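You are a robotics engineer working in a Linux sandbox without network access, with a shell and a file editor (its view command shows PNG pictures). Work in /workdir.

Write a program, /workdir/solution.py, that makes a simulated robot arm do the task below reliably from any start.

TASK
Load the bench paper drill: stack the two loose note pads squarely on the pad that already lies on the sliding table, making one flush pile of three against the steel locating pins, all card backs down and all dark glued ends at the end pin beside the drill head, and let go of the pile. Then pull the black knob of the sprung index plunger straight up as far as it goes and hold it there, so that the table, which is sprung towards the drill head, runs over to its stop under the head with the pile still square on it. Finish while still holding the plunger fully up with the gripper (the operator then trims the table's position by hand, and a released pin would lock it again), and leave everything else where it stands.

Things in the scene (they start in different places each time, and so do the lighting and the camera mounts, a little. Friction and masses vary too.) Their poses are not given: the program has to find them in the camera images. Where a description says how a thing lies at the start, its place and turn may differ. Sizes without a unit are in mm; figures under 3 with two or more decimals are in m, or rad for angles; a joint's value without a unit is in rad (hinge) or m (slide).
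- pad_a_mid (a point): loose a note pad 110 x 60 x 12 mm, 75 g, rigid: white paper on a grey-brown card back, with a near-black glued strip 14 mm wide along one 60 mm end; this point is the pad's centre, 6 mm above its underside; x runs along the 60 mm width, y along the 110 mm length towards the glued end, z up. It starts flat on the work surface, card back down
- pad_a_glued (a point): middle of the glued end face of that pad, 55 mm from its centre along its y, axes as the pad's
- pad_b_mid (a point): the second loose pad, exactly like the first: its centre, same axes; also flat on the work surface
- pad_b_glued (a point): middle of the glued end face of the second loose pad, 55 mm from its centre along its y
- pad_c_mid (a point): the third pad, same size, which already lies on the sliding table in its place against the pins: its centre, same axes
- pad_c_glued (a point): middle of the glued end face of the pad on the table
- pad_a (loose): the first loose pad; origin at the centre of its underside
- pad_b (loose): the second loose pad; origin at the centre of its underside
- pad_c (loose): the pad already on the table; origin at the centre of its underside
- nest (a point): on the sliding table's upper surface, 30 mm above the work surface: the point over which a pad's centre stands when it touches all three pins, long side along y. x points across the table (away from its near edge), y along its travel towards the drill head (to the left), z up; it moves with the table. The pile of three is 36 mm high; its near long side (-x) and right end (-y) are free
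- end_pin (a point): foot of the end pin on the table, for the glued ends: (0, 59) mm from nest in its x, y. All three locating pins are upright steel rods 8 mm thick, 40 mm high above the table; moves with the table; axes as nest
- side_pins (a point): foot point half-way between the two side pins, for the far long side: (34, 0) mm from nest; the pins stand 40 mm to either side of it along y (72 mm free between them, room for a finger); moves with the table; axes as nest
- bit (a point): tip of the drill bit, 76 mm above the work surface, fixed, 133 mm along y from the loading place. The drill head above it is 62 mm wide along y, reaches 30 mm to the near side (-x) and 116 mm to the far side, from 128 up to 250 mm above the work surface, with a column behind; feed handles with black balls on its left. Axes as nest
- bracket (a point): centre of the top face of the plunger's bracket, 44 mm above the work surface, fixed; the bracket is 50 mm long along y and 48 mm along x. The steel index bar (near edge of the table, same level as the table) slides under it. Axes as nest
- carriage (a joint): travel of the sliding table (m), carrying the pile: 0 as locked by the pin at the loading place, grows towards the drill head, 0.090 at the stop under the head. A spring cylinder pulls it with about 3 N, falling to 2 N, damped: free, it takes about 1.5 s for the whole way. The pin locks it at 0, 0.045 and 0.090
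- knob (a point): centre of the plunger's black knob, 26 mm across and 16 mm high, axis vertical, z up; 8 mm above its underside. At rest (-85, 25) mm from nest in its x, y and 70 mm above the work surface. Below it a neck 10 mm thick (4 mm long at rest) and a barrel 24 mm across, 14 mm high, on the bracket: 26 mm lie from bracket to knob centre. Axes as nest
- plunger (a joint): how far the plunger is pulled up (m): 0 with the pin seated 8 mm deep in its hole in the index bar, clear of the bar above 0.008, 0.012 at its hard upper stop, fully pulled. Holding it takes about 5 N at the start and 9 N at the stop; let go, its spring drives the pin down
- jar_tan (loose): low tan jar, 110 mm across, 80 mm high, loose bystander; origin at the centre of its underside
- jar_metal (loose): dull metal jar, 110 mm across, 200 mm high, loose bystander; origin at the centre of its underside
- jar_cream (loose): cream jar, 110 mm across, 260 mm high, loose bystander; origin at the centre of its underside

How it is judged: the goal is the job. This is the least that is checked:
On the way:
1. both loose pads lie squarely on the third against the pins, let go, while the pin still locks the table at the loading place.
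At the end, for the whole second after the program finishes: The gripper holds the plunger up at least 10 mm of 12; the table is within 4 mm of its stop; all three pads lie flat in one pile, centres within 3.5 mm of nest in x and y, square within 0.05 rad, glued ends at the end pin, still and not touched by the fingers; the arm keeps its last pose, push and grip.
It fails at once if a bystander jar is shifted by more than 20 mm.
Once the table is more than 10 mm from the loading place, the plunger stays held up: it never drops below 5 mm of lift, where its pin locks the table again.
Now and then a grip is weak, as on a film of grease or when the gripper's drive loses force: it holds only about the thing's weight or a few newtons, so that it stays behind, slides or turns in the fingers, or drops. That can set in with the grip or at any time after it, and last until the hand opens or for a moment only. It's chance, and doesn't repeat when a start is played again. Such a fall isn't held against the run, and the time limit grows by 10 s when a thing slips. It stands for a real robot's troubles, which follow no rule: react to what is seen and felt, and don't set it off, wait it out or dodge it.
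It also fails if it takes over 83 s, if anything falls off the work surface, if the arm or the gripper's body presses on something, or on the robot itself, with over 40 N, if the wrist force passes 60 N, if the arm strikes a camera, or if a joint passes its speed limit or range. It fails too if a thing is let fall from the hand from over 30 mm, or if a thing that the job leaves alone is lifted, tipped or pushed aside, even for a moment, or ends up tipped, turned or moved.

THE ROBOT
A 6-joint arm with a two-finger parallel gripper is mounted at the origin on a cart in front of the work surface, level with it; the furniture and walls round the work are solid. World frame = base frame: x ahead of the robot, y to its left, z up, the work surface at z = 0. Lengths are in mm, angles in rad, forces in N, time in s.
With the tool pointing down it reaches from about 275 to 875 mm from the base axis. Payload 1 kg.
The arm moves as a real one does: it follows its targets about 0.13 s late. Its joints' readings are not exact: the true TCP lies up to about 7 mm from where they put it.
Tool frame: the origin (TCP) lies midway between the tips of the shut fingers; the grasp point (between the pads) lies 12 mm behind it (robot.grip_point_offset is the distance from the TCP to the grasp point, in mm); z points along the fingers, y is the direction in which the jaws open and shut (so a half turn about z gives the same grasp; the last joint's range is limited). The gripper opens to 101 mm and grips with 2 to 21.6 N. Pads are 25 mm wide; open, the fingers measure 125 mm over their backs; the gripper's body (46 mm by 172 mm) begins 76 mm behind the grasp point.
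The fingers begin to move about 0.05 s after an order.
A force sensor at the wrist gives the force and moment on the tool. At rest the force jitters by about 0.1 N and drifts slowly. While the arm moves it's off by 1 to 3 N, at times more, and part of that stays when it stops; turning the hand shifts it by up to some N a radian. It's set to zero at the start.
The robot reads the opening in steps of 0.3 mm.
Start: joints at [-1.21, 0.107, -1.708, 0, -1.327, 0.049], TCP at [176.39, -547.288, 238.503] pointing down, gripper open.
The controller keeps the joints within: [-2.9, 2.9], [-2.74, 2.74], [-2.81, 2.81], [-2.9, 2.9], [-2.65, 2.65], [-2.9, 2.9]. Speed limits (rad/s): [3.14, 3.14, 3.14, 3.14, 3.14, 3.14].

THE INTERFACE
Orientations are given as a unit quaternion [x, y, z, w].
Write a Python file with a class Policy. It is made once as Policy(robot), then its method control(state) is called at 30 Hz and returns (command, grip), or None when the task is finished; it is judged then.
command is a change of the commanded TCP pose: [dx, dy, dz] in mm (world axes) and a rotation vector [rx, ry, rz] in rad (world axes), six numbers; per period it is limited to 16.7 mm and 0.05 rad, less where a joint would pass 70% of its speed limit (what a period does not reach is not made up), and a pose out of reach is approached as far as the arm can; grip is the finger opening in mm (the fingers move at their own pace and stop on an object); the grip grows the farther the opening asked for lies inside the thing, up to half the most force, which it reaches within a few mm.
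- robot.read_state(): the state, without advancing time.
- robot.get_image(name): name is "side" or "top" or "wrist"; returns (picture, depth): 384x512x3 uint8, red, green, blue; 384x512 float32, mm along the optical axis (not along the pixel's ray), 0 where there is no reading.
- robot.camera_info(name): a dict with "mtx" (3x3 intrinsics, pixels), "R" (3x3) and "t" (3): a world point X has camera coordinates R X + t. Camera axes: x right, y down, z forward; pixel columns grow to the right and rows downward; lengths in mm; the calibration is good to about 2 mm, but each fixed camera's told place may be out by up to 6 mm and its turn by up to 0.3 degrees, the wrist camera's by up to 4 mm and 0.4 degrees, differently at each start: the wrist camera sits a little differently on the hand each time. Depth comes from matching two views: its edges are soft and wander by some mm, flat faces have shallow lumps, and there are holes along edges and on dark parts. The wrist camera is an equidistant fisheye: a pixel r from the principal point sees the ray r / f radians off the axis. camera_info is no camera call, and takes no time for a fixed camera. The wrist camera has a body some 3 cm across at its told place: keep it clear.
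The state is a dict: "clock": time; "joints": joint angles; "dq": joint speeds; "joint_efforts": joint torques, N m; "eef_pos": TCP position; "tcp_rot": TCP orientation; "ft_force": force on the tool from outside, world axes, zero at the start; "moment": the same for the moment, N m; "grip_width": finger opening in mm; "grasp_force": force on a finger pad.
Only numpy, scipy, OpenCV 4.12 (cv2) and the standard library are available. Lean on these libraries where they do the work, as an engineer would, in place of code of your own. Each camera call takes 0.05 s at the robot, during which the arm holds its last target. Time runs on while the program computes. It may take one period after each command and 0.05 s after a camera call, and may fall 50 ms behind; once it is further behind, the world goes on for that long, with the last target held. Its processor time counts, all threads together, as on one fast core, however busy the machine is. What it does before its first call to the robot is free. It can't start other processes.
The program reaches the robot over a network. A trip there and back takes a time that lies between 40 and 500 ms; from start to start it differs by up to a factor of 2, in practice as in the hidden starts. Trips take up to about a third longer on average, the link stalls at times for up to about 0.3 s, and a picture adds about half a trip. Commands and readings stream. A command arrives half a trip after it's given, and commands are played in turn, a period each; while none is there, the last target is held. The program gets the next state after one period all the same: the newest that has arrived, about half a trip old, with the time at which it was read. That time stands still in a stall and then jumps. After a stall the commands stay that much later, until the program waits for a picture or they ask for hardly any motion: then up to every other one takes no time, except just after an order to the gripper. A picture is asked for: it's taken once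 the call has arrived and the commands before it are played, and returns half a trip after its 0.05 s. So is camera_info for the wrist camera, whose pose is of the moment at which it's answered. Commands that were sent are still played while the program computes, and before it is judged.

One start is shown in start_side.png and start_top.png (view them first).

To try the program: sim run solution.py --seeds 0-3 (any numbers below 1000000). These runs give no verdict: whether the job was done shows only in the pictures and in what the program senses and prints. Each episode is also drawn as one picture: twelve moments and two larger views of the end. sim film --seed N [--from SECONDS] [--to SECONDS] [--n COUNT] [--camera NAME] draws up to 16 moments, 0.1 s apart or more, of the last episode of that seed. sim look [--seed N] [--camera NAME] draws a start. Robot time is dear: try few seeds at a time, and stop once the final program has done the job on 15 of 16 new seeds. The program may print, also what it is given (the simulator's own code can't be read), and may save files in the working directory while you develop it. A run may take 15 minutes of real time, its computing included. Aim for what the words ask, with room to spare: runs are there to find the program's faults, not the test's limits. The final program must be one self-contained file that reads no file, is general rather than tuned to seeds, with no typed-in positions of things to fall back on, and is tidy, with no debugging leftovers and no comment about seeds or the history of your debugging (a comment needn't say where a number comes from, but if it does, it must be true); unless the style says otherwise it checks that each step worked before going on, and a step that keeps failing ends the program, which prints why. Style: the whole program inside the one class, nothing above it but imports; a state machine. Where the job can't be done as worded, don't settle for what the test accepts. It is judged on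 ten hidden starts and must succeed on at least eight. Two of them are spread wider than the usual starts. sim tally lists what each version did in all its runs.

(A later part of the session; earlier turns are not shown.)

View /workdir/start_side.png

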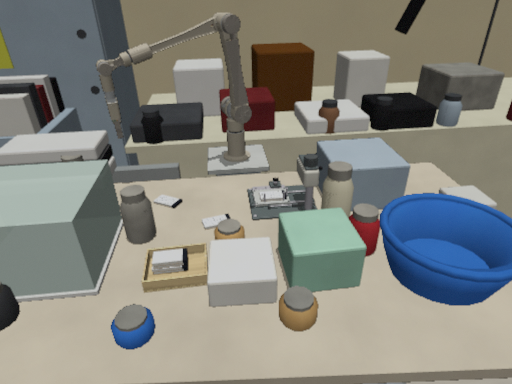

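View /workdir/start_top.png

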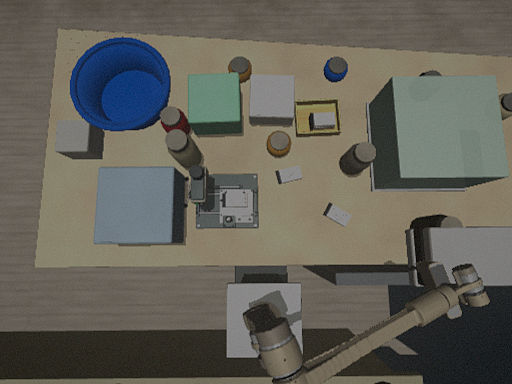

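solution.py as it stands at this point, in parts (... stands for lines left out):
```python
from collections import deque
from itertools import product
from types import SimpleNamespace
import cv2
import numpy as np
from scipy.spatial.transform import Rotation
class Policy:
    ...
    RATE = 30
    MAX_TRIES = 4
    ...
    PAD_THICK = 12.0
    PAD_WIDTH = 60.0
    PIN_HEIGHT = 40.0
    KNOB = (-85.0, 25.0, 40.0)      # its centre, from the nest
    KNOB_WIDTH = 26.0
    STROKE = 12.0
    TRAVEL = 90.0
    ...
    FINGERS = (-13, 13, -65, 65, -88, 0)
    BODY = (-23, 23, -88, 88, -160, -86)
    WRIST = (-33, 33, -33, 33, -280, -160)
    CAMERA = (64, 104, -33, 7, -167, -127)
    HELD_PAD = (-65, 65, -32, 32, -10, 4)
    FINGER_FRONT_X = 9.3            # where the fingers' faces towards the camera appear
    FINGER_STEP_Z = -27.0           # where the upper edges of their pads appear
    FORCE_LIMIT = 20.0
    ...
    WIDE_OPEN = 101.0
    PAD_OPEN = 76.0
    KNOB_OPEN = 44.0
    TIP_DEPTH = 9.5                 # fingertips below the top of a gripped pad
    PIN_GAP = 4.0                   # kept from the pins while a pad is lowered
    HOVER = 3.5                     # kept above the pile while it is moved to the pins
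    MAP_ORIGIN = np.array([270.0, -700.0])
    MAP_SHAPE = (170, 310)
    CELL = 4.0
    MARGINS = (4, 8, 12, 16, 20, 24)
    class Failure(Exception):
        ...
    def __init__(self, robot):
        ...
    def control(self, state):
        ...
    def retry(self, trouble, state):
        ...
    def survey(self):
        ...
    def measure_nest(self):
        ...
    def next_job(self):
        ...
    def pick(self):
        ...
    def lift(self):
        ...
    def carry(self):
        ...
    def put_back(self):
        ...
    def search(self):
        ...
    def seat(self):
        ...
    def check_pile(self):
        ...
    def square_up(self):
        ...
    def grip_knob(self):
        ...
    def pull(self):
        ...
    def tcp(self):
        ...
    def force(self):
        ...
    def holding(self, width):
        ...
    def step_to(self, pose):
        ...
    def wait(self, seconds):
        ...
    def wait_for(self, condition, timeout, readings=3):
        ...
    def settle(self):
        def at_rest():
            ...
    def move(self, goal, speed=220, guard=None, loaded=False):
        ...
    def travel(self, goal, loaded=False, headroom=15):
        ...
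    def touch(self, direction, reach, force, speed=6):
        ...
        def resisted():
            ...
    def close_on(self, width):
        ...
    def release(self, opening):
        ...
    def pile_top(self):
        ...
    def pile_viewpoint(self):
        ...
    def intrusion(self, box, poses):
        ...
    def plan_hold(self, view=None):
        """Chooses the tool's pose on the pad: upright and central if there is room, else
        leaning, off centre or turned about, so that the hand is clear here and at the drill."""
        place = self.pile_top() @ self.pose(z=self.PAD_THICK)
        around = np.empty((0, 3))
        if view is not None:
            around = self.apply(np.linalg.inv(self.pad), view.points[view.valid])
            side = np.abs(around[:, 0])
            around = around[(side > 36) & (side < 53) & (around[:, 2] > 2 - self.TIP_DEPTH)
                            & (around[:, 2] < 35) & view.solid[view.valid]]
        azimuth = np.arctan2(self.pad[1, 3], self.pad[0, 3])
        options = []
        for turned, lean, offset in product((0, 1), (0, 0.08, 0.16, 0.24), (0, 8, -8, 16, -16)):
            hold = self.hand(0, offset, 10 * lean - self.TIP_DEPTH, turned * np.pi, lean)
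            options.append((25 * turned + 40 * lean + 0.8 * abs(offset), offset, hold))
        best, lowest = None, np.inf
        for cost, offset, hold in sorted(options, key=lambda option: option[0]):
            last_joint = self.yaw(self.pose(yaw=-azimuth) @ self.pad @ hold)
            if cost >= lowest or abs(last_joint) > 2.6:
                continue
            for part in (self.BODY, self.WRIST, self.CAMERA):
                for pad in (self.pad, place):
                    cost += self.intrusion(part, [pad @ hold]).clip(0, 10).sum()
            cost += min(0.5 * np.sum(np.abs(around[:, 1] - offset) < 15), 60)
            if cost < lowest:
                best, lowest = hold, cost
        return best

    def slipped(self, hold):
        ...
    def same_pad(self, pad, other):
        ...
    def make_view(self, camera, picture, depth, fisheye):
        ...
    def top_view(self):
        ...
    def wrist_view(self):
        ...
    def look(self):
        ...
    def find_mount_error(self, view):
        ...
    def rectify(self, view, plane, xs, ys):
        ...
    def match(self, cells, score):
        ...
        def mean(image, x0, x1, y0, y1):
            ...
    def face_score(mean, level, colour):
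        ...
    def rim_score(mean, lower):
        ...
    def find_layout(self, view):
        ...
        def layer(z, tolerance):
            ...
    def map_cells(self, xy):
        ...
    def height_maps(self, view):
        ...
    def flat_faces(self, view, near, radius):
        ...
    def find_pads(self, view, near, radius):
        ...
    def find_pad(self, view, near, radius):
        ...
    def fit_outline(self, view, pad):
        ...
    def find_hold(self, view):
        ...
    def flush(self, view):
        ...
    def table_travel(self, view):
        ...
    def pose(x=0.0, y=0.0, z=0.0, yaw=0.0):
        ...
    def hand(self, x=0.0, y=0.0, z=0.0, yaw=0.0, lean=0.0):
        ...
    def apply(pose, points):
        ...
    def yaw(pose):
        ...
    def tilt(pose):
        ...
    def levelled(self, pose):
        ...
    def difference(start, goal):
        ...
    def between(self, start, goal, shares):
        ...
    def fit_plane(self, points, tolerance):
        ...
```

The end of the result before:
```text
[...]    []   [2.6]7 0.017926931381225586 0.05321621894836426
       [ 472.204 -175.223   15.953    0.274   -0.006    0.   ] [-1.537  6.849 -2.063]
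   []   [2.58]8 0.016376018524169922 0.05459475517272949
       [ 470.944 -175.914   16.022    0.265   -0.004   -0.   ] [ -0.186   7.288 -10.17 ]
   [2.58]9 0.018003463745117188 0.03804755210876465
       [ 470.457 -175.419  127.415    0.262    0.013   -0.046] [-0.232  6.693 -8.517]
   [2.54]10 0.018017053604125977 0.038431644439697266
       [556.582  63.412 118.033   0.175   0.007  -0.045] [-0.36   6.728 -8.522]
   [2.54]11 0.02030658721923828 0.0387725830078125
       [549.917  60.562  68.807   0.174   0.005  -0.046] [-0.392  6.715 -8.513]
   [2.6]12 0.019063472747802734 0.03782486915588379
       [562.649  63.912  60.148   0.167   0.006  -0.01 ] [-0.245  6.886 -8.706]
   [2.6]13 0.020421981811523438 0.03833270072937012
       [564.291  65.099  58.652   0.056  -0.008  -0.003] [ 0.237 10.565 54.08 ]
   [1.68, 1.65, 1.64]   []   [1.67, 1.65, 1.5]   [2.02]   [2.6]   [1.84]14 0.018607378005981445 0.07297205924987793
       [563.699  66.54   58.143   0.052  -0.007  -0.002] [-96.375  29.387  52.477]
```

```bash
cd /workdir; python3 - <<'E'
s=open('solution.py').read()
s=s.replace("(0, 0.08, 0.16, 0.24), (0, 8, -8, 16, -16))","np.arange(5) * 0.07, (0, 6, -6, 12, -12))").replace("0.8 * abs(offset)","2 * abs(offset)")
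open('solution.py','w').write(s)
E
cat > wrap.txt <<'E'

import pickle
np.set_printoptions(suppress=True,precision=3,linewidth=200)
_P=Policy
class Policy(_P):
    def f(s,P): return np.r_[P[:3,3].round(1),s.yaw(P),P[:2,2]]
    def control(s,st):
        if s.state is None: s.log=[];s.views=[];s.name=None;s.key=int(abs(s.robot.camera_info('top')['t'][0])*1000)
        r=super().control(st)
        s.log.append((st,s.target.copy(),s.grip,s.running.__name__))
        if s.running.__name__!=s.name: s.name=s.running.__name__; print('%.1f'%st['clock'],s.name)
        if r is None:
            print('END',st['clock'],'key',s.key,'mount',s.mount_error);pickle.dump((s.log,s.views,s.nest,s.mount_error),open(f'/workdir/d/r_{s.key}.pk','wb'))
        return r
    def make_view(s,c,p,d,f):
        s.views.append((c,p,d,f,s.state,s.running.__name__,s.stacked));return super().make_view(c,p,d,f)
    def find_pad(s,v,near,r):
        p=super().find_pad(v,near,r);n=s.running.__name__
        if p is None: print('    none')
        elif n in('lift','carry'): h=np.linalg.inv(p)@s.tcp();print('    hold',h[:3,3],h[:3,0],h[2,1].round(3))
        else: print('    pad',s.f(p),'rel',s.f(np.linalg.inv(near)@p))
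        return p
    def touch(s,d,*a,**k):
        p=s.tcp()[:3,3];f=s.force();n=len(s.log)
        r=yield from super().touch(d,*a,**k)
        print('    touch %.1f'%((s.tcp()[:3,3]-p)@d),'peak %.1f'%max((f-l[0]['ft_force'])@d for l in s.log[n:]),'rest',(s.force()-f).round(1))
        return r
E
cat solution.py wrap.txt > dev.py; sim run dev.py --seeds 1,3
```

```text
seed 1: ran (54.45 s, 0.18 s of it while the program computed)
  peaks (forces smoothed over 0.04 s; joint_speed as a share of its limit): {'wrist_N': 19.23, 'joint_speed': 0.27}
  printed:
    0.0 measure_nest
        pad [558.2    79.4    46.8     0.191  -0.01   -0.004] rel [ 3.3   -5.3    4.8    0.016 -0.011 -0.002]
    5.3 pick
        pad [ 632.8   -117.9     17.      -0.036   -0.009   -0.   ] rel [-1.4   -1.5    5.     0.051 -0.009 -0.001]
    9.1 lift
        hold [-0.112 -0.711 -9.274] [-0. -1.  0.] 0.007
    10.3 carry
        hold [-0.145 -0.746 -9.52 ] [-0.001 -1.    -0.   ] 0.008
    12.5 seat
        touch 4.6 peak 2.5 rest [-1.4 -0.2 -0.5]
        touch 5.2 peak 2.4 rest [ 0.9 -1.7  0.7]
        touch 3.8 peak 4.3 rest [-0.7  2.1  3.6]
    19.2 check_pile
        pad [558.2    80.1    58.2     0.191  -0.007  -0.003] rel [ 0.2    0.7   -0.7   -0.     0.003  0.   ]
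    20.5 pick
        pad [ 471.9   -175.9     16.2      0.273   -0.008    0.   ] rel [-2.1    1.3    4.2    0.011 -0.008  0.002]
    24.6 lift
    25.9 s: the pad slipped when lifted
    25.9 put_back
    26.7 pick
        pad [ 471.2   -175.1     15.8      0.289   -0.006   -0.   ] rel [-0.6    1.    -0.4    0.016 -0.006  0.001]
    29.7 lift
    31.0 s: the pad slipped when lifted
    31.0 put_back
    31.8 pick
        pad [ 466.2   -174.4     16.       0.285   -0.005    0.   ] rel [-4.6    2.     0.2   -0.004 -0.005  0.002]
    34.9 lift
        hold [-0.042 -0.437 -9.329] [-0.    -1.    -0.002] 0.006
    36.1 carry
        hold [-0.187 -0.489 -9.316] [-0.001 -1.    -0.002] 0.006
    38.6 seat
        touch 4.6 peak 2.7 rest [-1.5 -0.5 -0.5]
        touch 5.0 peak 2.3 rest [ 0.2 -1.7  0.5]
        touch 1.5 peak 1.3 rest [ 0.8  1.1 -0.5]
    44.6 check_pile
        pad [558.5    80.1    70.4     0.191  -0.009  -0.002] rel [ 0.7    0.6   -0.5    0.     0.001  0.001]
    45.8 grip_knob
    48.2833 0.0 0.0 [ 0.97  0.06 -1.03] 25.543 10.8
    48.3 pull
    48.35 0.5 0.02 [ 0.91  0.05 -0.88] 25.543 10.8
    48.4167 1.0 0.05 [ 0.85  0.09 -0.85] 25.543 10.8
    48.4833 1.5 0.01 [ 0.82  0.07 -0.77] 25.543 10.8
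    48.55 2.0 0.03 [ 0.91  0.13 -0.8 ] 25.543 10.8
    48.6167 2.5 0.03 [ 1.19  0.09 -1.29] 25.543 10.8
    48.6833 3.0 0.07 [ 1.83  0.15 -2.51] 25.543 10.8
    48.75 3.5 0.06 [ 2.76  0.31 -4.11] 25.543 10.8
    48.8167 4.0 0.24 [ 3.77  0.53 -5.67] 25.543 10.8
    48.8833 4.5 1.06 [ 4.32  0.53 -5.95] 25.543 10.8
    48.95 5.0 1.78 [ 4.68  0.46 -6.08] 25.543 10.8
    49.0167 5.5 2.54 [ 4.95  0.33 -6.54] 25.543 10.8
    49.0833 6.0 3.14 [ 5.04  0.11 -6.53] 25.543 10.8
    49.15 6.5 3.52 [ 5.04  0.1  -6.79] 25.543 10.8
    49.2167 7.0 4.01 [ 5.13  0.18 -7.06] 25.543 10.8
    49.2833 7.5 4.42 [ 5.18  0.41 -7.23] 25.543 10.8
    49.35 8.0 4.83 [ 5.2   0.44 -7.59] 25.543 10.8
    49.4167 8.5 5.28 [ 5.31  0.34 -7.92] 25.543 10.8
    49.4833 9.0 5.7 [ 5.35  0.19 -8.19] 25.543 10.8
    49.55 9.5 6.15 [ 5.41  0.16 -8.17] 25.543 10.8
    49.6167 10.0 6.56 [ 5.37  0.39 -8.2 ] 25.543 10.8
    49.6833 10.5 7.0 [ 5.33  0.22 -8.38] 25.543 10.8
    49.75 11.0 7.42 [ 5.65 -0.05 -8.37] 25.543 10.8
    49.8167 11.5 7.85 [ 5.73  0.03 -8.39] 25.543 10.8
    49.8833 12.0 8.43 [ 5.67  0.27 -8.17] 25.543 10.8
    49.95 12.5 8.99 [ 5.48  0.29 -8.01] 25.543 10.8
    50.0167 13.0 9.31 [ 5.48  0.28 -8.31] 25.543 10.8
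    50.0833 13.5 9.79 [ 5.69  0.46 -8.59] 25.543 10.8
    50.15 14.0 10.25 [ 5.72  0.38 -8.74] 25.543 10.8
    50.2167 14.5 10.65 [ 5.74  0.37 -8.93] 25.543 10.8
    50.2833 15.0 11.03 [ 5.94  0.48 -8.97] 25.543 10.8
    50.35 15.5 11.5 [ 5.83  0.55 -9.08] 25.543 10.8
    50.4167 16.0 11.9 [ 5.98  0.46 -9.02] 25.543 10.8
    50.4833 16.5 12.12 [ 6.07  0.51 -9.19] 25.543 10.8
    50.55 17.0 12.17 [  6.51   0.44 -10.33] 25.543 10.8
    50.6167 17.5 12.17 [  7.06   0.37 -11.73] 25.543 10.8
    50.6833 17.75 12.17 [  7.57   0.5  -12.62] 25.543 10.8
    50.75 17.75 12.23 [  8.01   0.58 -13.65] 25.543 10.8
    50.8167 17.75 12.23 [  8.63   0.5  -14.67] 25.543 10.8
    50.8833 17.75 12.24 [  9.13   0.59 -15.58] 25.543 10.8
    50.95 17.75 12.25 [  9.3    0.57 -16.04] 25.543 10.8
    51.0167 17.75 12.25 [  9.39   0.61 -16.18] 25.543 10.8
    51.0833 17.75 12.26 [  9.46   0.63 -16.17] 25.543 10.8
    51.15 17.75 12.28 [  9.38   0.63 -16.26] 25.543 10.8
    51.2167 17.75 12.27 [  9.4    0.62 -16.18] 25.543 10.8
    51.2833 17.75 12.27 [  9.43   0.59 -16.14] 25.543 10.8
    51.35 17.75 12.26 [  9.4    0.63 -16.11] 25.543 10.8
    51.4167 17.75 12.24 [  9.44   0.69 -16.24] 25.543 10.8
    51.4833 17.75 12.25 [  9.51   0.66 -16.17] 25.543 10.8
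    51.55 17.75 12.25 [  9.41   0.66 -16.18] 25.543 10.8
    51.6167 17.75 12.26 [  9.43   0.7  -16.24] 25.543 10.8
    51.6833 17.75 12.24 [  9.31   0.71 -16.13] 25.543 10.8
    51.75 17.75 12.25 [  9.42   0.64 -16.18] 25.543 10.8
    51.8167 17.75 12.27 [  9.41   0.64 -16.18] 25.543 10.8
    51.8833 17.75 12.25 [  9.46   0.67 -16.18] 25.543 10.8
    51.95 17.75 12.25 [  9.39   0.71 -16.1 ] 25.543 10.8
    52.0167 17.75 12.25 [  9.38   0.65 -16.13] 25.543 10.8
    52.0833 17.75 12.26 [  9.38   0.68 -16.13] 25.543 10.8
    52.15 17.75 12.25 [  9.39   0.64 -16.21] 25.543 10.8
    52.2167 17.75 12.28 [  9.44   0.67 -16.24] 25.543 10.8
    52.2833 17.75 12.25 [  9.37   0.71 -16.18] 25.543 10.8
    52.35 17.75 12.26 [  9.43   0.65 -16.2 ] 25.543 10.8
    52.4167 17.75 12.26 [  9.43   0.66 -16.17] 25.543 10.8
    52.4833 17.75 12.25 [  9.47   0.71 -16.17] 25.543 10.8
    52.55 17.75 12.25 [  9.43   0.66 -16.2 ] 25.543 10.8
    89.0
    END 52.6167 key 39105 mount [ 0.443 -2.296 -0.483]
seed 3: ran (73.14 s, 0.31 s of it while the program computed)
  peaks (forces smoothed over 0.04 s; joint_speed as a share of its limit): {'wrist_N': 20.22, 'joint_speed': 0.3}
  printed:
    0.0 measure_nest
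        pad [572.3    82.8    46.5     0.04   -0.011  -0.002] rel [-1.7    6.8    4.5    0.04  -0.011 -0.002]
    5.3 pick
        pad [ 630.8   -265.8     16.7      0.42    -0.004    0.001] rel [-1.8    0.1    4.7   -0.016 -0.003  0.003]
    9.8 lift
        hold [-0.201 -0.257 -6.459] [ 0.001 -0.961  0.275] 0.005
    11.2 carry
        hold [-0.52  -0.414 -6.684] [-0.003 -0.962  0.274] 0.005
    14.9 seat
        touch 5.1 peak 3.1 rest [-2.4  0.7  0.1]
        touch 1.5 peak 1.7 rest [ 0.5  0.  -0.3]
        touch 2.2 peak 1.6 rest [ 0.2 -0.6 -0.1]
    20.7 check_pile
        pad [573.9    77.8    58.7     0.04   -0.012  -0.003] rel [ 1.5   -5.1    0.2   -0.    -0.001 -0.001]
    22.2 s: the pile is not flush
    22.2 square_up
        touch 17.8 peak 6.8 rest [-4.1 -0.5  2.5]
        touch 15.9 peak 7.6 rest [-0.2 -4.  -0.6]
    33.4 check_pile
        pad [573.4    83.5    58.7     0.04   -0.01   -0.003] rel [ 1.2    0.6    0.2   -0.     0.001 -0.001]
    34.9 pick
        pad [ 502.4   -336.3     17.       0.413   -0.007    0.001] rel [-1.6    1.4    5.     0.064 -0.007  0.003]
    39.9 lift
        hold [-0.352 -0.254 -9.116] [-0.    -1.    -0.003] 0.005
    41.2 carry
        hold [-0.168 -0.391 -8.984] [-0.005 -1.    -0.003] 0.006
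    44.6 seat
        touch 4.5 peak 3.0 rest [-2.1 -0.1 -0.4]
        touch 1.6 peak 1.2 rest [ 0.1  0.6 -0.1]
        touch 2.1 peak 1.3 rest [ 0.1 -0.1 -0. ]
    50.0 check_pile
        pad [573.1    78.5    70.3     0.04   -0.009  -0.003] rel [ 0.8   -4.3   -0.2   -0.     0.002 -0.   ]
    51.4 s: the pile is not flush
    51.4 square_up
        touch 17.9 peak 7.2 rest [-4.2  0.2  2.6]
        touch 15.8 peak 7.7 rest [ 0.1 -3.4 -0.2]
    62.6 check_pile
        pad [573.     83.4    70.7     0.04   -0.01   -0.002] rel [1.  0.6 0.2 0.  0.  0. ]
    64.1 grip_knob
    66.8417 0.0 0.0 [ 1.1  -0.17 -0.57] 25.543 10.8
    66.8 pull
    66.9083 0.5 0.02 [ 1.2  -0.14 -0.75] 25.543 10.8
    66.975 1.0 0.02 [ 1.31 -0.12 -0.76] 25.543 10.8
    67.0417 1.5 0.0 [ 1.2  -0.2  -0.77] 25.543 10.8
    67.1083 2.0 0.02 [ 1.19 -0.28 -0.85] 25.543 10.8
    67.175 2.5 -0.02 [ 1.32 -0.18 -0.97] 25.543 10.8
    67.2417 3.0 0.04 [ 1.79 -0.09 -1.46] 25.543 10.8
    67.3083 3.5 0.08 [ 2.49 -0.   -2.64] 25.543 10.8
    67.375 4.0 0.09 [ 3.45  0.14 -4.24] 25.543 10.8
    67.4417 4.5 0.43 [ 4.36  0.15 -5.57] 25.543 10.8
    67.5083 5.0 1.3 [ 4.98  0.43 -6.1 ] 25.543 10.8
    67.575 5.5 2.06 [ 5.34  1.   -6.41] 25.543 10.8
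    67.6417 6.0 2.85 [ 5.54  0.87 -6.44] 25.543 10.8
    67.7083 6.5 3.33 [ 5.29  0.67 -6.38] 25.543 10.8
    67.775 7.0 3.75 [ 5.44  0.74 -7.05] 25.543 10.8
    67.8417 7.5 4.21 [ 5.51  0.62 -7.21] 25.543 10.8
    67.9083 8.0 4.64 [ 5.57  0.65 -7.3 ] 25.543 10.8
    67.975 8.5 5.05 [ 5.51  0.77 -7.25] 25.543 10.8
    68.0417 9.0 5.49 [ 5.54  0.83 -7.25] 25.543 10.8
    68.1083 9.5 5.91 [ 5.71  0.77 -7.41] 25.543 10.8
    68.175 10.0 6.34 [ 5.78  1.01 -7.63] 25.543 10.8
    68.2417 10.5 6.77 [ 5.99  1.   -7.63] 25.543 10.8
    68.3083 11.0 7.19 [ 6.21  0.82 -7.74] 25.543 10.8
    68.375 11.5 7.62 [ 6.34  0.74 -7.81] 25.543 10.8
    68.4417 12.0 8.07 [ 6.39  0.69 -7.79] 25.543 10.8
    68.5083 12.5 8.75 [ 6.2   0.72 -7.87] 25.543 10.8
    68.575 13.0 9.12 [ 6.01  0.76 -8.03] 25.543 10.8
    68.6417 13.5 9.51 [ 6.14  0.91 -8.28] 25.543 10.8
    68.7083 14.0 9.97 [ 6.17  0.79 -8.63] 25.543 10.8
    68.775 14.5 10.41 [ 6.48  0.81 -8.78] 25.543 10.8
    68.8417 15.0 10.81 [ 6.77  0.78 -8.54] 25.543 10.8
    68.9083 15.5 11.25 [ 6.8   0.7  -8.96] 25.543 10.8
    68.975 16.0 11.66 [ 6.75  0.59 -9.04] 25.543 10.8
    69.0417 16.5 12.06 [ 6.87  0.7  -9.04] 25.543 10.8
    69.1083 17.0 12.15 [ 7.33  0.51 -9.68] 25.543 10.8
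    69.175 17.5 12.17 [  7.76   0.37 -11.21] 25.543 10.8
    69.2417 18.0 12.17 [  8.13   0.41 -11.99] 25.543 10.8
    69.3083 18.25 12.17 [  8.65   0.56 -13.  ] 25.543 10.8
    69.375 18.25 12.22 [  9.11   0.59 -14.07] 25.543 10.8
    69.4417 18.25 12.24 [  9.64   0.7  -14.98] 25.543 10.8
    69.5083 18.25 12.24 [ 10.11   0.83 -16.05] 25.543 10.8
    69.575 18.25 12.21 [ 10.41   0.79 -16.83] 25.543 10.8
    69.6417 18.25 12.25 [ 10.62   0.72 -17.12] 25.543 10.8
    69.7083 18.25 12.24 [ 10.72   0.75 -17.24] 25.543 10.8
    69.775 18.25 12.25 [ 10.74   0.76 -17.22] 25.543 10.8
    69.8417 18.25 12.26 [ 10.69   0.7  -17.23] 25.543 10.8
    69.9083 18.25 12.25 [ 10.75   0.77 -17.29] 25.543 10.8
    69.975 18.25 12.22 [ 10.74   0.84 -17.23] 25.543 10.8
    70.0417 18.25 12.25 [ 10.79   0.91 -17.23] 25.543 10.8
    70.1083 18.25 12.25 [ 10.77   0.84 -17.2 ] 25.543 10.8
    70.175 18.25 12.25 [ 10.74   0.8  -17.25] 25.543 10.8
    70.2417 18.25 12.23 [ 10.8    0.82 -17.21] 25.543 10.8
    70.3083 18.25 12.25 [ 10.8    0.76 -17.2 ] 25.543 10.8
    70.375 18.25 12.25 [ 10.84   0.75 -17.24] 25.543 10.8
    70.4417 18.25 12.22 [ 10.81   0.72 -17.23] 25.543 10.8
    70.5083 18.25 12.24 [ 10.74   0.76 -17.3 ] 25.543 10.8
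    70.575 18.25 12.26 [ 10.79   0.73 -17.23] 25.543 10.8
    70.6417 18.25 12.24 [ 10.9    0.84 -17.23] 25.543 10.8
    70.7083 18.25 12.26 [ 10.8    0.86 -17.23] 25.543 10.8
    70.775 18.25 12.25 [ 10.72   0.78 -17.28] 25.543 10.8
    70.8417 18.25 12.24 [ 10.72   0.78 -17.22] 25.543 10.8
    70.9083 18.25 12.26 [ 10.82   0.81 -17.11] 25.543 10.8
    70.975 18.25 12.26 [ 10.81   0.84 -17.19] 25.543 10.8
    71.0417 18.25 12.25 [ 10.7    0.88 -17.23] 25.543 10.8
    71.1083 18.25 12.24 [ 10.78   0.81 -17.25] 25.543 10.8
    89.0
    END 71.175 key 40574 mount [ 2.173  0.585 -1.668]
seed 1 drawn, picture: /workdir/pics/film_13_1.png
seed 3 drawn, picture: /workdir/pics/film_13_3.png
2 run
```

View /workdir/pics/film_13_3.png

```bash
cd /workdir; cat > lg.py <<'E'
import pickle,sys,numpy as np
from scipy.spatial.transform import Rotation as Ro
np.set_printoptions(suppress=True,precision=1,linewidth=200,floatmode='fixed')
log,views,nest,me=pickle.load(open(f'd/r_{sys.argv[1]}.pk','rb'));a,b,k=map(float,sys.argv[2:5]);R=nest[:3,:3]
for i,(s,T,g,n) in enumerate(log):
    if a<s['clock']<b and i%k==0: print('%.2f'%s['clock'],n,(T[:3,3]-nest[:3,3])@R,(s['eef_pos']-nest[:3,3])@R,'F',s['ft_force']@R,'M',(s['moment']@R*1000).astype(int),'%.0f %.1f %.1f'%(g,s['grip_width'],s['grasp_force']))
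E
python3 lg.py 39105 24 26 3; python3 lg.py 39105 29.2 31 3; python3 lg.py 40574 44.6 49.8 2
```

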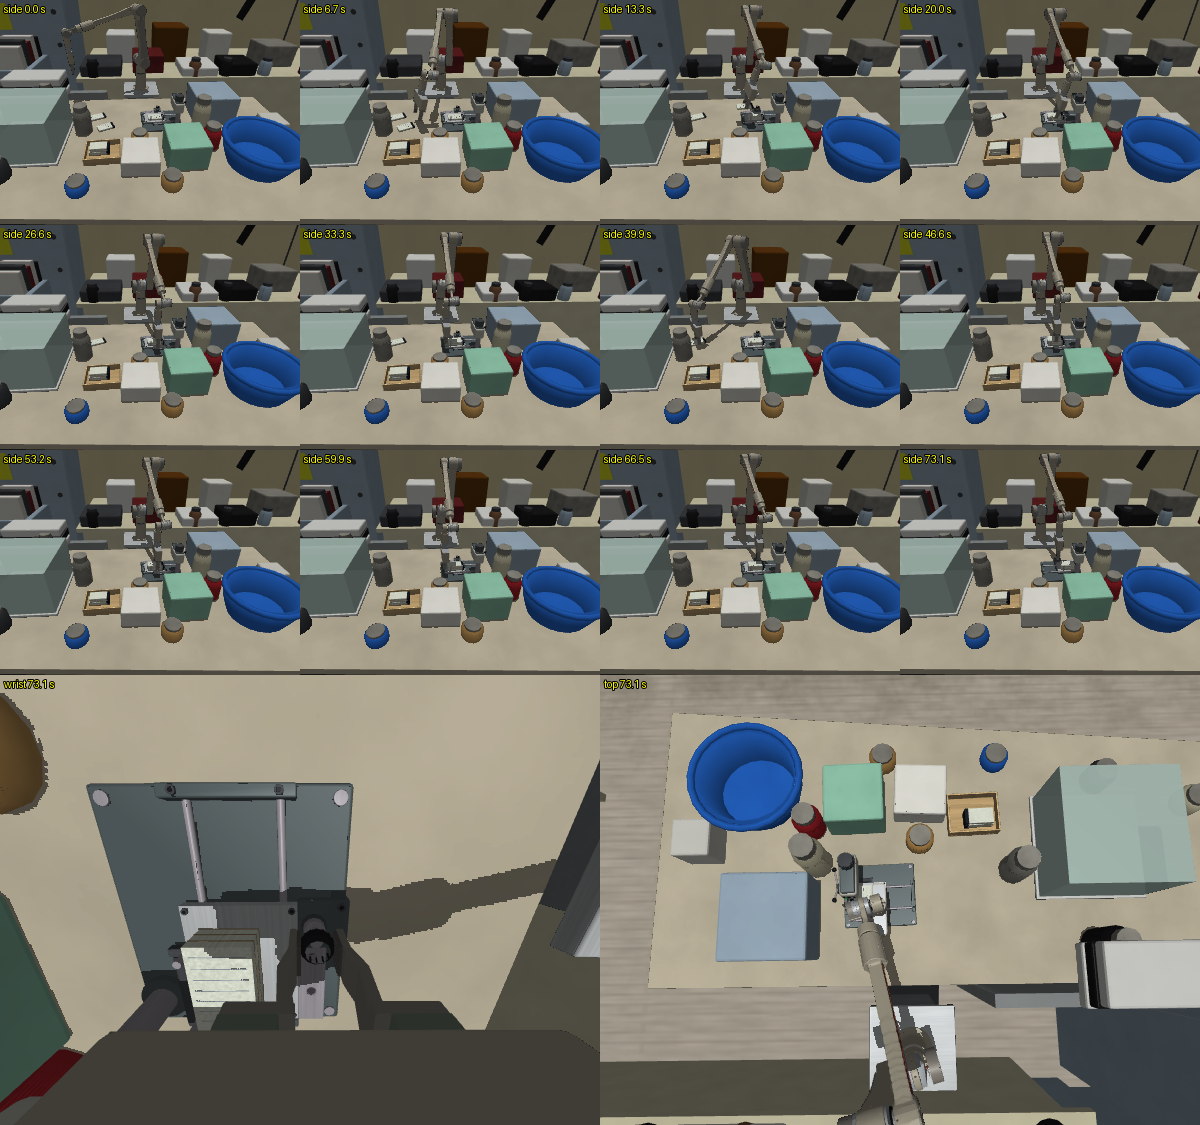

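```text
24.07 pick [-133.4 -234.4  -26.3] [-133.8 -234.4  -26.3] F [-0.1  0.1 -0.4] M [ 4 -5  5] 76 76.1 0.0
24.18 pick [-133.4 -234.4  -26.3] [-133.3 -234.7  -26.2] F [0.1 0.1 0.4] M [ -2 -19   0] 40 76.1 0.0
24.27 pick [-133.4 -234.4  -26.3] [-133.4 -234.6  -26.3] F [0.2 0.1 0.4] M [  5 -20   0] 40 76.1 0.0
24.38 pick [-133.4 -234.4  -26.3] [-133.4 -234.7  -26.3] F [ 0.1  0.2 -0.0] M [  2 -15  -4] 40 72.9 0.0
24.48 pick [-133.4 -234.4  -26.3] [-133.3 -234.7  -26.2] F [ 0.1  0.2 -0.2] M [  8 -18   1] 40 60.6 0.0
24.57 pick [-133.4 -234.4  -26.3] [-133.3 -234.7  -26.3] F [ 0.0  0.3 -0.1] M [  3 -22  -2] 40 59.7 10.8
24.68 lift [-133.4 -234.4  -23.8] [-133.3 -234.7  -26.2] F [ 0.1  0.3 -0.2] M [  4 -14   0] 40 59.7 10.8
24.77 lift [-133.3 -234.4  -17.5] [-133.3 -234.7  -26.2] F [0.3 0.3 0.0] M [  0 -15   2] 40 59.7 10.8
24.88 lift [-133.3 -234.4  -10.6] [-133.4 -234.7  -26.2] F [ 0.5  0.1 -1.0] M [-20 -61   3] 40 59.7 10.8
24.98 lift [-133.2 -234.3   -6.6] [-135.8 -233.3  -24.6] F [-0.0 -0.3 -2.7] M [35 32  5] 40 59.7 10.8
25.07 lift [-133.2 -234.3   -6.3] [-134.9 -233.7  -17.8] F [ 0.7 -0.1 -0.7] M [  0 -32   6] 40 59.7 10.8
25.18 lift [-133.2 -234.3   -6.3] [-133.9 -234.2  -10.7] F [ 0.9  0.2 -0.5] M [  2 -22   3] 40 59.7 10.8
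25.27 lift [-133.2 -234.3   -6.3] [-133.1 -234.6   -6.9] F [ 0.6  0.3 -0.6] M [ -2 -23   7] 40 59.7 10.8
25.38 lift [-133.2 -234.3   -6.3] [-133.7 -234.3   -6.7] F [ 0.0  0.5 -1.5] M [ 9 -6 -2] 40 59.7 10.8
25.86 put_back [-133.3 -234.3   -6.4] [-133.0 -234.8   -6.0] F [ 0.4  0.3 -0.2] M [  7 -12   0] 43 46.2 0.0
25.96 put_back [-133.3 -234.3   -6.4] [-132.6 -234.9   -5.8] F [ 0.4  0.2 -0.2] M [ -2 -22  -3] 54 40.8 0.0
29.24 pick [-134.1 -233.4  -26.7] [-134.2 -233.5  -26.7] F [ 0.3  0.5 -0.5] M [  3 -17   0] 76 76.1 0.0
29.34 pick [-134.1 -233.4  -26.7] [-133.8 -233.8  -26.5] F [ 0.0  0.1 -0.1] M [  4 -15   0] 40 76.1 0.0
29.44 pick [-134.1 -233.4  -26.7] [-134.0 -233.6  -26.7] F [ 0.1  0.3 -0.3] M [ 6 -9 -3] 40 76.1 0.0
29.54 pick [-134.1 -233.4  -26.7] [-133.8 -233.7  -26.5] F [ 0.3  0.1 -0.1] M [  0 -17   0] 40 69.2 0.0
29.64 pick [-134.1 -233.4  -26.7] [-133.8 -233.7  -26.6] F [ 0.2  0.1 -0.1] M [ -9 -36   0] 40 59.7 10.8
29.74 lift [-134.1 -233.4  -26.4] [-133.8 -233.7  -26.6] F [ 0.2  0.2 -0.0] M [ -1 -35  -1] 40 59.7 10.8
29.84 lift [-134.0 -233.4  -22.4] [-133.8 -233.7  -26.6] F [ 0.2 -0.0 -0.1] M [ 10 -37   0] 40 59.7 10.8
29.94 lift [-134.0 -233.4  -15.5] [-133.8 -233.7  -26.6] F [0.3 0.1 0.0] M [ 13 -36   0] 40 59.7 10.8
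30.04 lift [-133.9 -233.4   -9.2] [-134.4 -233.4  -26.5] F [ 0.9 -0.1 -1.1] M [-14 -53   0] 40 59.7 10.8
30.14 lift [-133.9 -233.4   -6.7] [-136.2 -232.3  -23.1] F [ 0.0  0.5 -1.8] M [26 16  5] 40 59.7 10.8
30.24 lift [-133.9 -233.4   -6.7] [-135.1 -232.9  -15.5] F [ 0.3  0.6 -0.7] M [ 11 -11   5] 40 59.7 10.8
30.34 lift [-133.9 -233.4   -6.7] [-134.1 -233.3   -9.3] F [ 0.6 -0.2 -1.0] M [ -3 -11   0] 40 59.1 10.8
30.44 lift [-133.9 -233.4   -6.7] [-133.1 -233.8   -6.6] F [ 1.5 -0.0  0.2] M [-12 -42  -4] 40 49.9 0.0
30.54 lift [-133.8 -233.4   -6.7] [-133.6 -233.7   -6.5] F [ 0.4  0.1 -0.4] M [ 4 -7  7] 40 41.3 0.0
44.62 seat [-4.4 -4.3 51.7] [-4.3 -4.4 52.9] F [ 0.1  0.1 -1.2] M [ 9 -9  3] 40 59.7 10.8
44.69 seat [-4.4 -4.3 49.6] [-4.3 -4.4 52.9] F [ 0.0 -0.1 -1.4] M [  5 -12  -3] 40 59.7 10.8
44.76 seat [-4.3 -4.3 46.8] [-4.2 -4.4 52.9] F [ 0.1 -0.2 -1.2] M [  0 -13  -1] 40 59.7 10.8
44.83 seat [-4.3 -4.3 43.5] [-4.2 -4.4 52.9] F [-0.0 -0.2 -1.2] M [10 -4 -4] 40 59.7 10.8
44.89 seat [-4.3 -4.3 40.0] [-3.9 -4.4 52.6] F [-0.1 -0.5 -1.1] M [ 0  1 -8] 40 59.7 10.8
44.96 seat [-4.2 -4.4 36.6] [-3.3 -4.3 51.7] F [-0.3 -0.5 -1.1] M [  2 -14   4] 40 59.7 10.8
45.02 seat [-4.2 -4.4 33.8] [-2.8 -4.2 49.8] F [-0.2  0.3 -0.7] M [  8 -13  -3] 40 59.7 10.8
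45.09 seat [-4.2 -4.4 31.7] [-2.7 -4.2 46.9] F [ 0.2 -0.4 -0.7] M [ -4 -14  -5] 40 59.7 10.8
45.16 seat [-4.2 -4.4 30.7] [-3.2 -4.3 43.1] F [ 0.8  0.2 -1.8] M [  0 -11  -2] 40 59.7 10.8
45.23 seat [-4.2 -4.4 30.5] [-3.8 -4.3 39.2] F [ 0.3 -0.8 -1.3] M [  2 -10   1] 40 59.7 10.8
45.29 seat [-4.2 -4.4 30.5] [-4.2 -4.4 35.7] F [ 0.1 -0.4 -1.0] M [12 -8  0] 40 59.7 10.8
45.36 seat [-4.2 -4.4 30.5] [-4.2 -4.4 33.1] F [ 0.5  0.2 -1.3] M [  3 -10  -4] 40 59.7 10.8
45.42 seat [-4.2 -4.4 30.5] [-4.3 -4.4 31.4] F [ 0.2  0.2 -1.2] M [13 -9  9] 40 59.7 10.8
45.49 seat [-4.2 -4.4 30.5] [-4.3 -4.4 30.6] F [ 0.1  0.1 -1.1] M [ 8 -8  4] 40 59.7 10.8
45.56 seat [-4.0 -4.4 30.5] [-4.0 -4.4 30.6] F [ 0.1 -0.2 -1.1] M [10 -8  5] 40 59.7 10.8
45.62 seat [-3.6 -4.4 30.5] [-3.7 -4.3 30.9] F [ 0.2 -0.0 -1.3] M [ 10 -22  -1] 40 59.7 10.8
45.69 seat [-3.2 -4.4 30.5] [-3.8 -4.3 30.7] F [ 0.1 -0.2 -1.1] M [ 13 -18   0] 40 59.7 10.8
45.76 seat [-2.8 -4.4 30.5] [-4.0 -4.3 30.6] F [-0.1 -0.0 -1.4] M [10 -6 -3] 40 59.7 10.8
45.83 seat [-2.4 -4.4 30.5] [-3.8 -4.3 30.7] F [ 0.1  0.0 -1.1] M [ 5 -8  3] 40 59.7 10.8
45.89 seat [-2.0 -4.4 30.5] [-3.8 -4.3 30.7] F [-0.0  0.0 -0.9] M [ 14 -18   2] 40 59.7 10.8
45.96 seat [-1.6 -4.4 30.5] [-4.1 -4.4 30.1] F [-0.2 -0.1 -1.2] M [ 7 -5  0] 40 59.7 10.8
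46.02 seat [-1.2 -4.4 30.5] [-4.0 -4.4 29.7] F [-0.1 -0.2 -1.4] M [ 2  0 -5] 40 59.7 10.8
46.09 seat [-0.8 -4.4 30.5] [-3.4 -4.3 29.8] F [-0.7  0.3 -1.8] M [ 1 -8  1] 40 59.7 10.8
46.16 seat [-0.4 -4.4 30.5] [-2.5 -4.1 30.2] F [-0.1 -0.1 -1.6] M [ 11 -11  -3] 40 59.7 10.8
46.23 seat [ 0.0 -4.4 30.5] [-1.9 -4.0 30.4] F [-0.0 -0.3 -1.3] M [  4 -14  -2] 40 59.7 10.8
46.29 seat [ 0.4 -4.4 30.5] [-1.5 -4.0 30.4] F [ 0.1 -0.5 -1.3] M [  3 -10   1] 40 59.7 10.8
46.36 seat [ 0.8 -4.4 30.5] [-1.2 -4.0 30.4] F [-0.1  0.0 -1.2] M [ 11 -13  -1] 40 59.7 10.8
46.42 seat [ 1.2 -4.4 30.5] [-0.7 -4.0 30.5] F [-0.0 -0.4 -1.4] M [  3 -14  -2] 40 59.7 10.8
46.49 seat [ 1.6 -4.4 30.5] [-0.2 -4.1 30.5] F [ 0.3 -0.2 -1.1] M [  4 -18   3] 40 59.7 10.8
46.56 seat [ 2.0 -4.4 30.5] [ 0.2 -4.2 30.5] F [ 0.0 -0.2 -1.7] M [  5 -11   0] 40 59.7 10.8
46.62 seat [ 2.4 -4.4 30.5] [ 0.4 -4.2 30.5] F [-0.2 -0.4 -1.1] M [11 31  3] 40 59.7 10.8
46.69 seat [ 2.8 -4.4 30.5] [ 0.5 -4.3 30.4] F [-0.4 -0.5 -1.1] M [21 92 25] 40 59.7 10.8
46.76 seat [ 3.2 -4.4 30.5] [ 0.5 -4.3 30.2] F [-0.8 -0.2 -0.8] M [ 24 151  39] 40 59.7 10.8
46.83 seat [ 0.3 -4.4 30.5] [ 0.5 -4.4 30.1] F [-1.1 -0.3 -0.8] M [ 35 239  61] 40 59.7 10.8
46.89 seat [ 0.3 -4.4 30.5] [ 0.6 -4.4 30.0] F [-1.4 -0.3 -0.6] M [ 36 323  82] 40 59.7 10.8
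46.96 seat [ 0.3 -4.4 30.5] [ 0.6 -4.4 29.8] F [-2.0 -0.3 -0.5] M [ 42 415  99] 40 59.7 10.8
47.02 seat [ 0.3 -4.4 30.5] [ 0.7 -4.4 29.8] F [-2.7 -0.4 -0.3] M [ 57 525 122] 40 59.7 10.8
47.09 seat [ 0.3 -4.4 30.5] [ 0.7 -4.4 29.6] F [-2.8 -0.2 -0.3] M [ 74 582 147] 40 59.7 10.8
47.16 seat [ 0.3 -4.4 30.5] [ 0.6 -4.3 29.8] F [-2.0 -0.1 -1.7] M [ 32 450 105] 40 59.7 10.8
47.23 seat [ 0.3 -4.0 30.5] [ 0.5 -4.4 29.8] F [-1.9  0.1 -1.6] M [ 84 397 104] 40 59.7 10.8
47.29 seat [ 0.3 -3.6 30.5] [ 0.5 -4.4 30.0] F [-1.9 -0.0 -1.9] M [ 48 401  97] 40 59.7 10.8
47.36 seat [ 0.3 -3.2 30.5] [ 0.5 -4.5 30.2] F [-2.1  0.1 -2.0] M [ 51 423 102] 40 59.7 10.8
47.42 seat [ 0.3 -2.8 30.5] [ 0.5 -4.5 30.2] F [-2.2  0.0 -1.9] M [ 48 404  97] 40 59.7 10.8
47.49 seat [ 0.3 -2.4 30.5] [ 0.5 -4.5 30.3] F [-2.0 -0.3 -2.1] M [ 35 412  99] 40 59.7 10.8
47.56 seat [ 0.3 -2.0 30.5] [ 0.5 -4.5 30.4] F [-2.0 -0.7 -2.1] M [-40 420  89] 40 59.7 10.8
47.62 seat [ 0.3 -1.6 30.5] [ 0.5 -4.4 30.4] F [-2.3 -1.2 -2.0] M [-107  405   78] 40 59.7 10.8
47.69 seat [ 0.3 -4.5 30.5] [ 0.5 -4.1 30.6] F [-2.3 -1.3 -1.6] M [-130  429   73] 40 59.7 10.8
47.76 seat [ 0.3 -4.5 30.5] [ 0.5 -3.5 30.7] F [-1.9 -1.2 -1.2] M [-122  435   84] 40 59.7 10.8
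47.83 seat [ 0.3 -4.5 30.5] [ 0.5 -3.0 30.7] F [-2.0 -1.1 -1.1] M [-117  421   75] 40 59.7 10.8
47.89 seat [ 0.3 -4.5 30.5] [ 0.5 -2.5 30.7] F [-1.8 -0.7 -1.4] M [-100  403   73] 40 59.7 10.8
47.96 seat [ 0.3 -4.5 30.5] [ 0.6 -2.4 30.7] F [-1.7  0.5 -1.5] M [ 98 408 107] 40 59.7 10.8
48.02 seat [ 0.3 -4.5 30.3] [ 0.6 -2.8 30.7] F [-2.1  0.6 -1.5] M [131 428 115] 40 59.7 10.8
48.09 seat [ 0.3 -4.5 29.9] [ 0.6 -3.0 30.8] F [-2.3  0.5 -1.6] M [155 439 118] 40 59.7 10.8
48.16 seat [ 0.3 -4.5 29.5] [ 0.6 -3.1 30.8] F [-2.4  0.4 -1.3] M [150 447 123] 40 59.7 10.8
48.23 seat [ 0.3 -4.5 29.1] [ 0.6 -3.4 30.7] F [-2.1  0.6 -1.3] M [150 438 119] 40 59.7 10.8
48.29 seat [ 0.3 -4.5 28.7] [ 0.6 -3.7 30.7] F [-2.1  0.6 -1.3] M [146 436 122] 40 59.7 10.8
48.36 seat [ 0.3 -4.5 28.3] [ 0.6 -3.9 30.7] F [-2.1  0.9 -1.3] M [158 453 123] 40 59.7 10.8
48.42 seat [ 0.3 -4.5 27.9] [ 0.6 -4.0 30.5] F [-2.0  0.9 -0.9] M [163 462 127] 40 59.7 10.8
48.49 seat [ 0.3 -4.5 27.5] [ 0.6 -4.2 30.3] F [-2.3  0.9 -0.7] M [163 500 136] 40 59.7 10.8
48.56 seat [ 0.3 -4.5 30.1] [ 0.6 -4.4 29.9] F [-2.6  0.9 -0.8] M [150 511 133] 40 59.7 10.8
48.62 seat [ 0.3 -4.5 30.1] [ 0.6 -4.6 29.3] F [-2.9  0.4 -0.3] M [120 508 131] 40 59.7 10.8
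48.69 seat [ 0.3 -4.5 30.1] [ 0.6 -4.7 28.8] F [-2.9  0.3 -0.4] M [108 514 124] 40 59.7 10.8
48.76 seat [ 0.3 -4.5 30.1] [ 0.5 -4.7 28.2] F [-2.9  0.2 -0.3] M [ 89 510 122] 40 59.7 10.8
48.83 seat [ 0.3 -4.5 30.1] [ 0.5 -4.8 27.9] F [-2.1  0.3 -0.8] M [ 90 431 110] 40 59.7 10.8
48.89 seat [ 0.3 -4.5 30.1] [ 0.4 -4.8 28.3] F [-1.8  0.4 -1.6] M [ 31 361  80] 40 59.7 10.8
48.96 seat [ 0.3 -4.5 30.1] [ 0.4 -4.9 28.8] F [-1.5 -0.1 -1.5] M [ 23 340  75] 40 59.7 10.8
49.02 seat [ 0.3 -4.5 30.1] [ 0.4 -4.9 29.0] F [-1.3 -0.1 -1.8] M [ 11 303  75] 40 59.7 10.8
49.09 seat [ 0.3 -4.5 30.1] [ 0.4 -5.0 29.2] F [-1.3 -0.1 -1.7] M [  9 281  66] 40 59.7 10.8
49.16 seat [ 0.3 -4.5 30.1] [ 0.4 -5.0 29.5] F [-0.9 -0.3 -1.9] M [  1 281  63] 59 59.7 10.8
49.23 seat [ 0.3 -4.5 30.1] [ 0.4 -5.0 29.6] F [-1.0 -0.4 -1.8] M [-13 258  57] 63 59.7 10.8
49.29 seat [ 0.3 -4.5 30.1] [ 0.4 -5.0 29.7] F [-1.0 -0.4 -1.5] M [-17 257  59] 67 59.7 10.8
49.36 seat [ 0.3 -4.5 30.1] [ 0.4 -5.0 29.9] F [-1.4 -0.2 -1.6] M [-25 263  61] 72 59.7 10.8
49.42 seat [ 0.3 -4.5 30.1] [ 0.4 -5.0 29.9] F [-1.3 -0.3 -0.9] M [-46 244  58] 76 60.0 1.1
49.49 seat [ 0.3 -4.5 30.1] [ 1.6 -4.8 30.6] F [-0.7  0.0 -1.0] M [ -9 100  26] 76 62.0 0.2
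49.56 seat [ 0.3 -4.5 30.1] [ 3.3 -4.6 31.9] F [ 0.3 -0.5 -0.3] M [ 12 -20   3] 76 66.0 0.0
49.62 seat [ 0.3 -4.5 30.1] [ 3.8 -4.5 32.6] F [ 0.3 -0.3 -0.5] M [  0 -19   0] 76 70.0 0.0
49.69 seat [ 0.3 -4.5 30.7] [ 3.3 -4.5 32.3] F [-0.1 -0.1 -0.4] M [ 8 -9  1] 76 74.0 0.0
49.76 seat [ 0.4 -4.5 35.1] [ 2.9 -4.6 32.1] F [ 0.1 -0.3 -0.5] M [ 0 -2  0] 76 75.5 0.0
```

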